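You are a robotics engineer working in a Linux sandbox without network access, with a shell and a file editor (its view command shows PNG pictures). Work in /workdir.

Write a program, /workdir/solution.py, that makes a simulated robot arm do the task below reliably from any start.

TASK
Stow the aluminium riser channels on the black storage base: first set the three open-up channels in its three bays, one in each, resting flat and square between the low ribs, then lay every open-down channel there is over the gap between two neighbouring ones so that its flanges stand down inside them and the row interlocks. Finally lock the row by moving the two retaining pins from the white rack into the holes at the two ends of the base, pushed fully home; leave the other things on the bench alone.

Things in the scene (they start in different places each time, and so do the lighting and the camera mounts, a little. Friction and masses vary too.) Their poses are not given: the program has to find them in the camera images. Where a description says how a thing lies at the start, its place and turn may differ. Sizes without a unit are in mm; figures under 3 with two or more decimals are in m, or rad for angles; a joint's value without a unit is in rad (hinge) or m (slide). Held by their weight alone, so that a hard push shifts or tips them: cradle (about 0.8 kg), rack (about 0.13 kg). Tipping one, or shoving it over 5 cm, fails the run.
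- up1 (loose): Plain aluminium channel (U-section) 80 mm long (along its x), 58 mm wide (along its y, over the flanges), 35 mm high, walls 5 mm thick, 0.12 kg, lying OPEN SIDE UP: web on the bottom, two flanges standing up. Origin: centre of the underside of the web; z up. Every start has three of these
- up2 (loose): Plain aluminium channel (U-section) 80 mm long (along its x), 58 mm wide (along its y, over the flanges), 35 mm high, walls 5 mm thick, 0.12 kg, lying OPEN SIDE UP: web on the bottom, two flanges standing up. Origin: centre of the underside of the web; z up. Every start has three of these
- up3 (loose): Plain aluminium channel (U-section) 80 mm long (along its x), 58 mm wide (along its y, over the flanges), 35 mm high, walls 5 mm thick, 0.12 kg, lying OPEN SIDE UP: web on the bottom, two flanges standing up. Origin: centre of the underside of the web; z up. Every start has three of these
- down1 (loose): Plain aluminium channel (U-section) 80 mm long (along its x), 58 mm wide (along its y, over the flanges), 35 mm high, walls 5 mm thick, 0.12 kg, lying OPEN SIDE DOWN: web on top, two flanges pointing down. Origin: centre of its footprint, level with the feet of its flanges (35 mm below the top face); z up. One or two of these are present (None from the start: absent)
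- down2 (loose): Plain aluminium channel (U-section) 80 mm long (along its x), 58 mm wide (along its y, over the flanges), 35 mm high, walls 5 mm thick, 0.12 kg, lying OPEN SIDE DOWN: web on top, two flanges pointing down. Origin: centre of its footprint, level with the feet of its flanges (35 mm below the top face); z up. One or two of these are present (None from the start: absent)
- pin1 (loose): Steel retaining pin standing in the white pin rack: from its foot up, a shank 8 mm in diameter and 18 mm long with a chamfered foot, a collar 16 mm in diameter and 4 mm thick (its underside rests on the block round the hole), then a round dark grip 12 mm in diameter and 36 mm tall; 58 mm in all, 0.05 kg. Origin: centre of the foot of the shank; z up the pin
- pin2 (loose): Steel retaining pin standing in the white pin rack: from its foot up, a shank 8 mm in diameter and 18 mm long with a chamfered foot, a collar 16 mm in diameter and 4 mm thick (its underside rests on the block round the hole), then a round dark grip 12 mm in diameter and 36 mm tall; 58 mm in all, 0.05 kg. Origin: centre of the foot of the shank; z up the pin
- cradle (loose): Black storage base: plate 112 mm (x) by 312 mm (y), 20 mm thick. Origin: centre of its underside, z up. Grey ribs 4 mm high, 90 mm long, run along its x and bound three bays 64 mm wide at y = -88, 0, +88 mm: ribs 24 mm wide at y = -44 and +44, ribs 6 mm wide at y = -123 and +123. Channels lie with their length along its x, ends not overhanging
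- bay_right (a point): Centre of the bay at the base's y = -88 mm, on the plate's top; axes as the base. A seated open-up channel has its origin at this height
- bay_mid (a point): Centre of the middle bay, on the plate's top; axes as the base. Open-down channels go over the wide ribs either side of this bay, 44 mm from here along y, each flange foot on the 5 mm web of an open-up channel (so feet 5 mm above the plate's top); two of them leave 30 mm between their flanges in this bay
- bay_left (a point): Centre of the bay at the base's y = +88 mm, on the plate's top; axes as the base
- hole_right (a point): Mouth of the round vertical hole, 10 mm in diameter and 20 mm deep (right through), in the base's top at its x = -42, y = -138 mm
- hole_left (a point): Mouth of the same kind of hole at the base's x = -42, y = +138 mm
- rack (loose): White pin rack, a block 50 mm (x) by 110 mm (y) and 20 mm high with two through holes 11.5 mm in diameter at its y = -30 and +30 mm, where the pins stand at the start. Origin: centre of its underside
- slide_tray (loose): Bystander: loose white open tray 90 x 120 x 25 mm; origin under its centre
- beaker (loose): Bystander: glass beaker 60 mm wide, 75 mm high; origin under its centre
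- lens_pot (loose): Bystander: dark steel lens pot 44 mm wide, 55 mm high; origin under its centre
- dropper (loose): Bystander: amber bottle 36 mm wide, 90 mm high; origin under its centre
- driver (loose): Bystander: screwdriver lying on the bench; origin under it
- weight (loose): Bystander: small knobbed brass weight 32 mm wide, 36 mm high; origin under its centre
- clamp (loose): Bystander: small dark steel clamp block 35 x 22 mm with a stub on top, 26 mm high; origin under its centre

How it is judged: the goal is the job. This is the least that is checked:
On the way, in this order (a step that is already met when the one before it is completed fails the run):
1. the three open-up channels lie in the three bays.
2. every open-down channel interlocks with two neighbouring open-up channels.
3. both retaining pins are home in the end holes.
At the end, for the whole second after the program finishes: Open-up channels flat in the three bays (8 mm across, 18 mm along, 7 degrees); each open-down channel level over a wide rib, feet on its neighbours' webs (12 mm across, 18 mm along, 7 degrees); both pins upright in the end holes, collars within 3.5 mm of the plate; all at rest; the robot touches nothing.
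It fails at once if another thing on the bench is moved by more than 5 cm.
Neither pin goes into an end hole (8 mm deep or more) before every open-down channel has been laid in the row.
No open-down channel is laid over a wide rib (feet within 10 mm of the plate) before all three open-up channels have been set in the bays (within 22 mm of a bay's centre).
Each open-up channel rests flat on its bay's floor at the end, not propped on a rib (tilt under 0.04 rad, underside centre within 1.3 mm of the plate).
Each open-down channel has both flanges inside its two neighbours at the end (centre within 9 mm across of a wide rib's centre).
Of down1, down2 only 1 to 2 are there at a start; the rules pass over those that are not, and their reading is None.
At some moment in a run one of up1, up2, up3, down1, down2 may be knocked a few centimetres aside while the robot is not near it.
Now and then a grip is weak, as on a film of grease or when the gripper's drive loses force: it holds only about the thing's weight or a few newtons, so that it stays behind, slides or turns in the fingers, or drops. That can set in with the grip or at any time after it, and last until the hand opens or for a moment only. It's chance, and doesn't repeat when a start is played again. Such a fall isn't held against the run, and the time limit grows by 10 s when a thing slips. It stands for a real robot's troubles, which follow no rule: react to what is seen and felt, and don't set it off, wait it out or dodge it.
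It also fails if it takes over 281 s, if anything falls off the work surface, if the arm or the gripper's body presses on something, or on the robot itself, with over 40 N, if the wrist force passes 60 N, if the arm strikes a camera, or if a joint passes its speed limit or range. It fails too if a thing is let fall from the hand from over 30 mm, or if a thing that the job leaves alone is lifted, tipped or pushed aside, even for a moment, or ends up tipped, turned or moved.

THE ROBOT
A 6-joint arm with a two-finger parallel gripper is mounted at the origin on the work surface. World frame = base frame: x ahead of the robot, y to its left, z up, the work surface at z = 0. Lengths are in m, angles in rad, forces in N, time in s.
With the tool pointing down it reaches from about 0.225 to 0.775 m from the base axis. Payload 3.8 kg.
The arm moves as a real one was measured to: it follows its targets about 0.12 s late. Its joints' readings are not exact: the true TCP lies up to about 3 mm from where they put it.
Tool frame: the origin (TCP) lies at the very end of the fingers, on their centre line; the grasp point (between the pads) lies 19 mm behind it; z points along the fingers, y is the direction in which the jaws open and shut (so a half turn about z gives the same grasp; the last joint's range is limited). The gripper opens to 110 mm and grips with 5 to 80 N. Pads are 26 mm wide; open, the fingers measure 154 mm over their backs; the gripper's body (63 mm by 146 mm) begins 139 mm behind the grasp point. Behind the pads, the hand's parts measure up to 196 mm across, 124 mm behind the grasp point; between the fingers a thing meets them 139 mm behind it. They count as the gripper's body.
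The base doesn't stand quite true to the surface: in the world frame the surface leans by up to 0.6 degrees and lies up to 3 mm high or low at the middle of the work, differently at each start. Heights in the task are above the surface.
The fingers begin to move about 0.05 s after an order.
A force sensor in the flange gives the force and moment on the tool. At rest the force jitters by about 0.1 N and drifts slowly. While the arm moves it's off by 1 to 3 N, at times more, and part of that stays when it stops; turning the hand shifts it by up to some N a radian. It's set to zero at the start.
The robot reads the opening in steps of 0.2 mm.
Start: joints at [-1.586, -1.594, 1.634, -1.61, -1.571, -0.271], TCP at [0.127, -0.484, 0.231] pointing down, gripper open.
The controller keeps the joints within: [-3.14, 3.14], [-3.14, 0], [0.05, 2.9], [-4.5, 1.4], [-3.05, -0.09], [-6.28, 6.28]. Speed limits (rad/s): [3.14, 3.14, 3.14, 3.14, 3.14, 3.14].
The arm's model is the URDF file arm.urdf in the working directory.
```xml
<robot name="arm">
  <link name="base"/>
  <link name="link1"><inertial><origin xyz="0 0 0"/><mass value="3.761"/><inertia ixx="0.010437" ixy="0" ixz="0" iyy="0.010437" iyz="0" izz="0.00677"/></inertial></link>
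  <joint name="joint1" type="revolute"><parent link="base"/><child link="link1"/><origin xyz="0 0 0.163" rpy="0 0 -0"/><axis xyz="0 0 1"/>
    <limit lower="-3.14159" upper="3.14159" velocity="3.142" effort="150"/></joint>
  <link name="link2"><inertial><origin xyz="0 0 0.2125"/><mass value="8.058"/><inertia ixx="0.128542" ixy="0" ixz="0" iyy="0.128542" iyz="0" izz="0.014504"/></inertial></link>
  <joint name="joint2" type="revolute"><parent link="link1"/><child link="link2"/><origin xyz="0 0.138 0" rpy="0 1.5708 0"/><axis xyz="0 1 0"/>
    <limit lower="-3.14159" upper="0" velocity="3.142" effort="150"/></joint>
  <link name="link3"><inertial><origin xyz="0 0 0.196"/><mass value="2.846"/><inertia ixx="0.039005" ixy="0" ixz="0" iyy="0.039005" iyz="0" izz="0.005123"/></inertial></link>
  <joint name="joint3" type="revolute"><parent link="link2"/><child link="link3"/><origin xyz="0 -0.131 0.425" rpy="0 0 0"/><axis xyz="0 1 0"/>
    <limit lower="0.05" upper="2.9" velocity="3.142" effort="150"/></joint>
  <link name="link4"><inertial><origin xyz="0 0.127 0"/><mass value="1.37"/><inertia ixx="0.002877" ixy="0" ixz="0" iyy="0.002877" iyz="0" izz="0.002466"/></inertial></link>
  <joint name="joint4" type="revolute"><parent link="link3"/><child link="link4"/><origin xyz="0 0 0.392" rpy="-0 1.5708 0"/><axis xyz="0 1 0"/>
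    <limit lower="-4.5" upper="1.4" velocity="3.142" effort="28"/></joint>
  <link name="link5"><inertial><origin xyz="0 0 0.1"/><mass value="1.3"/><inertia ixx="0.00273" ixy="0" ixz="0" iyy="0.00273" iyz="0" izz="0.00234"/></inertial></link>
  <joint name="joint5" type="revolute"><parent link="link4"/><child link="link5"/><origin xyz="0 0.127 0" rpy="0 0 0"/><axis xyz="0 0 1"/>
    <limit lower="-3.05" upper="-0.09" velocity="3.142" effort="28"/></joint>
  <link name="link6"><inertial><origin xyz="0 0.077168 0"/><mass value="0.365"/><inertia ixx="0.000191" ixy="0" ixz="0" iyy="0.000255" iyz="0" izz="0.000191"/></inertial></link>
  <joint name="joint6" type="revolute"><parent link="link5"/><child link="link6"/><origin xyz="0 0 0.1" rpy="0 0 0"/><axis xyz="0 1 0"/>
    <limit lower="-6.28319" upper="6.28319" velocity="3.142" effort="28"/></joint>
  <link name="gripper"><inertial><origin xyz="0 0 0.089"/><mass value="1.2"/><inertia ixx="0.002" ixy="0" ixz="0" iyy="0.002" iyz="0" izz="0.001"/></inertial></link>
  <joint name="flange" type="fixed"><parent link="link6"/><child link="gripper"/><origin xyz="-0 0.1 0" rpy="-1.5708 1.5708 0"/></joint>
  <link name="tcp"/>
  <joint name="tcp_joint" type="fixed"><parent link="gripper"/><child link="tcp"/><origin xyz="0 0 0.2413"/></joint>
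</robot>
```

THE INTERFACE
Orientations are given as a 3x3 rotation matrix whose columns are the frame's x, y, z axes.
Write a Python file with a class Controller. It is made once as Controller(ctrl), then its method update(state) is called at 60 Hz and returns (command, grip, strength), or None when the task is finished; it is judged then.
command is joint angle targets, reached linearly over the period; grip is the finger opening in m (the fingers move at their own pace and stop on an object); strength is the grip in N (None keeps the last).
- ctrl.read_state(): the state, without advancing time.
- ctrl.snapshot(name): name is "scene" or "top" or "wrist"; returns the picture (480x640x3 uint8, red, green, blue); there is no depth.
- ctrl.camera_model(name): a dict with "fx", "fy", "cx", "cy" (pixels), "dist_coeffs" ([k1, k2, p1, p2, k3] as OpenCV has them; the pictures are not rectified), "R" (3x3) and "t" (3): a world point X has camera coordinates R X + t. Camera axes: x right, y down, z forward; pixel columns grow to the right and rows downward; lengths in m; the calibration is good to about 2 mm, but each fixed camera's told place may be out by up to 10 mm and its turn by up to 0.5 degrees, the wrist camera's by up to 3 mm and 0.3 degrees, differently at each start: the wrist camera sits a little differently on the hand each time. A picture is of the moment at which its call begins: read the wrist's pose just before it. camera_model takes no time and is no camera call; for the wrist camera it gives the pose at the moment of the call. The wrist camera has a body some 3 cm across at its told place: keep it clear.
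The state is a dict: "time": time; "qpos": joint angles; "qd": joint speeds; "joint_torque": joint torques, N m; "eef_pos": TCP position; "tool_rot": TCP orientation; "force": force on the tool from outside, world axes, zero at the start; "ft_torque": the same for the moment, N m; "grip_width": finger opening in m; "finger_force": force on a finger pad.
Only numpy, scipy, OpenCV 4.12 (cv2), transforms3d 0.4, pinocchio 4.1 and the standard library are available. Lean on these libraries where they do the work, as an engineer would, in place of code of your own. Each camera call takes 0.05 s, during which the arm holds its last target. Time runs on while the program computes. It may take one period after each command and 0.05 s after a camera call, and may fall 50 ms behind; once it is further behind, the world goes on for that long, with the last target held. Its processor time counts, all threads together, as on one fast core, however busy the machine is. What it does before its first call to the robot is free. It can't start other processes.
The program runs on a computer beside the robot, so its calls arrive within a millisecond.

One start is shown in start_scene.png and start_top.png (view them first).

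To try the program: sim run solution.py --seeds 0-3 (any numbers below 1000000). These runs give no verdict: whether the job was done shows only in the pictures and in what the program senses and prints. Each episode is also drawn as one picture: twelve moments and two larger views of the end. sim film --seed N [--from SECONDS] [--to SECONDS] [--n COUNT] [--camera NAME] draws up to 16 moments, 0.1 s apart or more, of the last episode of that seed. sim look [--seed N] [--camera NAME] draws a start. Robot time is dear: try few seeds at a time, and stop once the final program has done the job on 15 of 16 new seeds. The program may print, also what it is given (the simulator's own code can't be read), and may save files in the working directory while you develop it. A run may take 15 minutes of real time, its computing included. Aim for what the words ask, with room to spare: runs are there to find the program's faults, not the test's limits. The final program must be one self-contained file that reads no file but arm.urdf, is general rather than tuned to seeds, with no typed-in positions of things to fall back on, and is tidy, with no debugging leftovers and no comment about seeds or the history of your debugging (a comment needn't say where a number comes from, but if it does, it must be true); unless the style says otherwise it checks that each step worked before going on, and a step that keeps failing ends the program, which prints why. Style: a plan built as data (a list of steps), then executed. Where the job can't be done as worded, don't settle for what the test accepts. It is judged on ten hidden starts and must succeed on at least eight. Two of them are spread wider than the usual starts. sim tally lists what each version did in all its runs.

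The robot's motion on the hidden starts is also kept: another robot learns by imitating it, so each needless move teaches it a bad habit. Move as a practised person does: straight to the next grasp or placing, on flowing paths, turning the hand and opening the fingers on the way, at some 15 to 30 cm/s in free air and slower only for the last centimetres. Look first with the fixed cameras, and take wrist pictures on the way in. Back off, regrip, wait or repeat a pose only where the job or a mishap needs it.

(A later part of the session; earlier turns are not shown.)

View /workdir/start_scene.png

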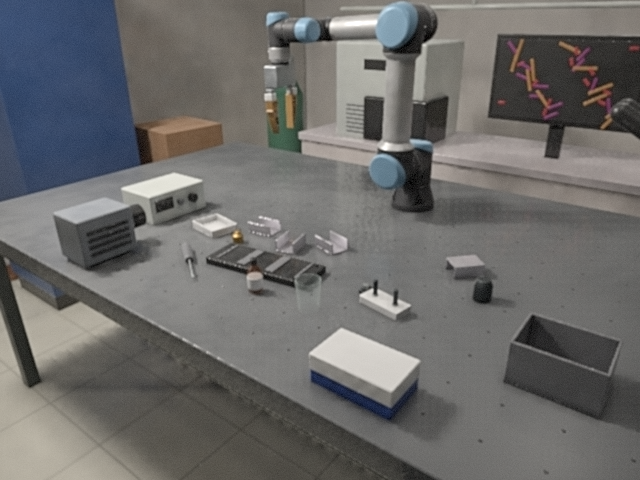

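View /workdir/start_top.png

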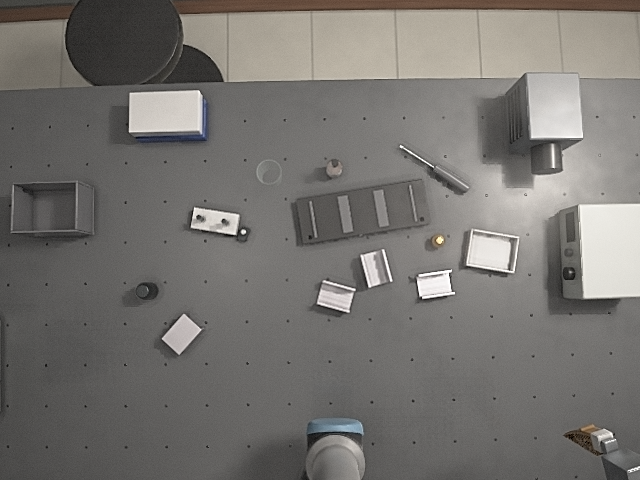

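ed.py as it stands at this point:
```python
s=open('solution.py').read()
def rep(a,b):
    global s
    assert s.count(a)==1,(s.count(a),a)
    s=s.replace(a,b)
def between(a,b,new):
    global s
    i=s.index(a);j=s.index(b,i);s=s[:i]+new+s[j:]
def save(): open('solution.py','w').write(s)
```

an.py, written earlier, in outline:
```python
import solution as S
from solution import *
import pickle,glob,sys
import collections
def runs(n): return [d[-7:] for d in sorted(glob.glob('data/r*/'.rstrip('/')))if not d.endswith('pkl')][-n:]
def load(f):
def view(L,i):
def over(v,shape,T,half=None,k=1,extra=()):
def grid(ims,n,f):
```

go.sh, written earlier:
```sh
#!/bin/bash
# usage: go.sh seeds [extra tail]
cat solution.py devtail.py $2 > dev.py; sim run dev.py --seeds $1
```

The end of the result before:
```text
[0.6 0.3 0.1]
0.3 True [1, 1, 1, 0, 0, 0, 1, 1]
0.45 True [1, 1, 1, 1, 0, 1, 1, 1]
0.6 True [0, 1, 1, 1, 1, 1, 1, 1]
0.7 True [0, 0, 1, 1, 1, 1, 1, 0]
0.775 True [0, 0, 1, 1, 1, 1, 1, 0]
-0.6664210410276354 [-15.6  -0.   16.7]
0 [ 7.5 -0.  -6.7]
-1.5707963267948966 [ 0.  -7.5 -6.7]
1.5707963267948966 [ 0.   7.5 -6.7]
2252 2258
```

```bash
cd /workdir && ./go.sh 16-19 dropp.py 2>&1 | cut -c1-220
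```

```text
seed 16: ran (45.28 s, 0.85 s of it while the program computed)
  peaks (forces smoothed over 0.04 s; joint_speed as a share of its limit): {'wrist_N': 16.21, 'joint_speed': 0.52}
  printed:
       [7589.57]
    34.9 s, pin 2: the grip feels weak.
       [weak 10.6 N at 34.89 pin 2]
       [dropped pin 2 at 35.7, [0.637 0.299 0.033]]
    35.8 s, pin 2: the grip feels weak.
       [weak 4.1 N at 35.79 pin 2]
       [weak 4.1 N at 43.09 pin 1]
       [dropped pin 1 at 43.1, [0.642 0.212 0.134]]
    43.3 s, pin 1: it slipped out of the fingers.
    Traceback (most recent call last):
      File "/workdir/dev.py", line 1463, in update
        try: r=_C.update(s,st)
               ~~~~~~~~~^^^^^^
      File "/workdir/dev.py", line 1420, in update
        next(self.job)
        ~~~~^^^^^^^^^^
      File "/workdir/dev.py", line 852, in run
        yield from self.execute(step)
      File "/workdir/dev.py", line 1455, in _exe
        _put('out',(_now[0],'STEP %s -> %s'%(step.thing.name,step.place))); yield from _ex(s,step)
                                                                            ^^^^^^^^^^^^^^^^^^^^^^
      File "/workdir/dev.py", line 899, in execute
        yield from self.fetch(thing)
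      File "/workdir/dev.py", line 1015, in fetch
        thing.slot, self.grasp, self.unsure = None, choose(thing), False
                                                    ~~~~~~^^^^^^^
      File "/workdir/dev.py", line 1102, in lying_pin_grasp
        tools = [frame @ ASLANT] * self.arm.reaches(frame @ ASLANT) + [above]
                ~~~~~~~~~~~~~~~~~^~~~~~~~~~~~~~~~~~~~~~~~~~~~~~~~~~
    TypeError: can't multiply sequence by non-int of type 'numpy.bool'
seed 17: ran (32.42 s, 1.18 s of it while the program computed)
  peaks (forces smoothed over 0.04 s; joint_speed as a share of its limit): {'wrist_N': 12.78, 'joint_speed': 0.49}
  printed:
       [7589.23]
    22.4 s, open-down channel 1: the grip feels weak.
       [weak 10.7 N at 22.41 open-down channel 1]
       [weak 4.0 N at 30.24 pin 2]
       [dropped pin 2 at 30.3, [0.578 0.303 0.136]]
    30.4 s, pin 2: it slipped out of the fingers.
    Traceback (most recent call last):
      File "/workdir/dev.py", line 1463, in update
        try: r=_C.update(s,st)
               ~~~~~~~~~^^^^^^
      File "/workdir/dev.py", line 1420, in update
        next(self.job)
        ~~~~^^^^^^^^^^
      File "/workdir/dev.py", line 852, in run
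        yield from self.execute(step)
      File "/workdir/dev.py", line 1455, in _exe
        _put('out',(_now[0],'STEP %s -> %s'%(step.thing.name,step.place))); yield from _ex(s,step)
                                                                            ^^^^^^^^^^^^^^^^^^^^^^
      File "/workdir/dev.py", line 899, in execute
        yield from self.fetch(thing)
      File "/workdir/dev.py", line 1015, in fetch
        thing.slot, self.grasp, self.unsure = None, choose(thing), False
                                                    ~~~~~~^^^^^^^
      File "/workdir/dev.py", line 1102, in lying_pin_grasp
        tools = [frame @ ASLANT] * self.arm.reaches(frame @ ASLANT) + [above]
                ~~~~~~~~~~~~~~~~~^~~~~~~~~~~~~~~~~~~~~~~~~~~~~~~~~~
    TypeError: can't multiply sequence by non-int of type 'numpy.bool'
seed 18: ran (31.39 s, 0.94 s of it while the program computed)
  peaks (forces smoothed over 0.04 s; joint_speed as a share of its limit): {'wrist_N': 12.19, 'joint_speed': 0.5}
  printed:
       [7589.42]
    9.7 s, open-up channel 2: the grip feels weak.
       [weak 13.0 N at 9.70 open-up channel 2]
       [weak 4.0 N at 29.20 pin 1]
       [dropped pin 1 at 29.2, [0.578 0.284 0.138]]
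    29.4 s, pin 1: it slipped out of the fingers.
    Traceback (most recent call last):
      File "/workdir/dev.py", line 1463, in update
        try: r=_C.update(s,st)
               ~~~~~~~~~^^^^^^
      File "/workdir/dev.py", line 1420, in update
        next(self.job)
        ~~~~^^^^^^^^^^
      File "/workdir/dev.py", line 852, in run
        yield from self.execute(step)
      File "/workdir/dev.py", line 1455, in _exe
        _put('out',(_now[0],'STEP %s -> %s'%(step.thing.name,step.place))); yield from _ex(s,step)
                                                                            ^^^^^^^^^^^^^^^^^^^^^^
      File "/workdir/dev.py", line 899, in execute
        yield from self.fetch(thing)
      File "/workdir/dev.py", line 1015, in fetch
        thing.slot, self.grasp, self.unsure = None, choose(thing), False
                                                    ~~~~~~^^^^^^^
      File "/workdir/dev.py", line 1102, in lying_pin_grasp
        tools = [frame @ ASLANT] * self.arm.reaches(frame @ ASLANT) + [above]
                ~~~~~~~~~~~~~~~~~^~~~~~~~~~~~~~~~~~~~~~~~~~~~~~~~~~
    TypeError: can't multiply sequence by non-int of type 'numpy.bool'
seed 19: ran (32.62 s, 1.5 s of it while the program computed)
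  peaks (forces smoothed over 0.04 s; joint_speed as a share of its limit): {'wrist_N': 12.27, 'joint_speed': 0.42}
  printed:
       [7589.59]
       [weak 1.9 N at 30.48 pin 1]
       [dropped pin 1 at 30.5, [0.453 0.386 0.106]]
    30.7 s, pin 1: it slipped out of the fingers.
    Traceback (most recent call last):
      File "/workdir/dev.py", line 1463, in update
        try: r=_C.update(s,st)
               ~~~~~~~~~^^^^^^
      File "/workdir/dev.py", line 1420, in update
        next(self.job)
        ~~~~^^^^^^^^^^
      File "/workdir/dev.py", line 852, in run
        yield from self.execute(step)
      File "/workdir/dev.py", line 1455, in _exe
        _put('out',(_now[0],'STEP %s -> %s'%(step.thing.name,step.place))); yield from _ex(s,step)
                                                                            ^^^^^^^^^^^^^^^^^^^^^^
      File "/workdir/dev.py", line 899, in execute
        yield from self.fetch(thing)
      File "/workdir/dev.py", line 1015, in fetch
        thing.slot, self.grasp, self.unsure = None, choose(thing), False
                                                    ~~~~~~^^^^^^^
      File "/workdir/dev.py", line 1102, in lying_pin_grasp
        tools = [frame @ ASLANT] * self.arm.reaches(frame @ ASLANT) + [above]
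                ~~~~~~~~~~~~~~~~~^~~~~~~~~~~~~~~~~~~~~~~~~~~~~~~~~~
    TypeError: can't multiply sequence by non-int of type 'numpy.bool'
seed 16 drawn, picture: /workdir/pics/film_75_16.png
seed 17 drawn, picture: /workdir/pics/film_75_17.png
seed 18 drawn, picture: /workdir/pics/film_75_18.png
seed 19 drawn, picture: /workdir/pics/film_75_19.png
4 run
```

```bash
cd /workdir && cat > e.py <<'E'
from ed import *
rep("tools = [frame @ ASLANT] * self.arm.reaches(frame @ ASLANT) + [above]","tools = [frame @ ASLANT, above] if self.arm.reaches(frame @ ASLANT) else [above]")
save()
E
python e.py; cat > t14.py <<'E'
from an import *
L=load('7589.23');st=dict(L['log'][-1][0]);v=view(L,1)
class C:
    def read_state(s): return st
    def camera_model(s,n): return L['pics'][1 if n=='top' else -1]['m']
    def snapshot(s,n): return np.load(L['dir']+'/%d.npy'%(1 if n=='top' else len(L['pics'])-1))
def drive(g):
    n=0;m=0
    try:
        for _ in g:
            q0=a.q;q,o,_=a.command();T=a.tool_at(q);m=max(m,abs(q-q0).max()*60);n+=1
            st.update(qpos=q,eef_pos=T[:3,3],tool_rot=T[:3,:3],grip_width=max(o,.012),finger_force=25,force=np.zeros(3));a.sense(st)
    except Mishap as e: print('mishap',e)
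    print('  %.1f s, max rate %.1f'%(n/60,m),a.goal[:3]*1e3,np.degrees(a.goal[3:]))
for yaw in (0,1.5,3,4.5):
    a=Arm(C());j=Job(a);b=j.bench=Bench(v);b.vacated=[c.pose for c in b.channels];b.holes={k:b.base.pose@h for k,h in HOLES.items()}
    for c in b.channels: c.pose=b.base.pose@BAYS['middle bay']
    p=b.pins[0];p.pose=pose((.65,.32,0),yaw)@PIN_LYING;p.fallen=True
    j.see_pin(a.snapshot(),p,False);j.spot_pin(a.snapshot(),p,p.pose)
    j.see_pin=lambda *x:None;j.confirm=lambda s:iter(())
    s=Step(p,'left hole',HOLES['left hole'])
    print(yaw);drive(j.execute(s));print('  tilt',tilt_of(p.pose),p.pose[:3,3]*1e3)
    if tilt_of(p.pose)>1: drive(j.execute(s));print('  tilt',tilt_of(p.pose),p.pose[:3,3]*1e3)
E
python t14.py
```

```text
0
  7.7 s, max rate 2.2 [422.6 359.   -5.5] [ 0.  0. -0.]
  tilt 1.626796326794896 [385.6 359.    2.9]
  8.3 s, max rate 5.5 [620.  203.1  14.4] [ -2.4 -48.2  -0. ]
  tilt 0.0 [622.  203.   -8.3]
1.5
  8.1 s, max rate 2.2 [405.6 376.   -5.5] [90.  0. -0.]
  tilt 1.6267963267948962 [405.6 339.    2.9]
  8.8 s, max rate 3.1 [620.  203.1  14.4] [ -2.4 -48.2  -0. ]
  tilt 0.0 [622.  203.   -8.3]
3
  10.8 s, max rate 2.8 [620.  203.1  14.4] [ -2.4 -48.2  -0. ]
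  tilt 0.0 [622.  203.   -8.3]
4.5
  9.2 s, max rate 4.0 [620.  203.1  14.4] [ -2.4 -48.2  -0. ]
  tilt 0.0 [622.  203.   -8.3]
```

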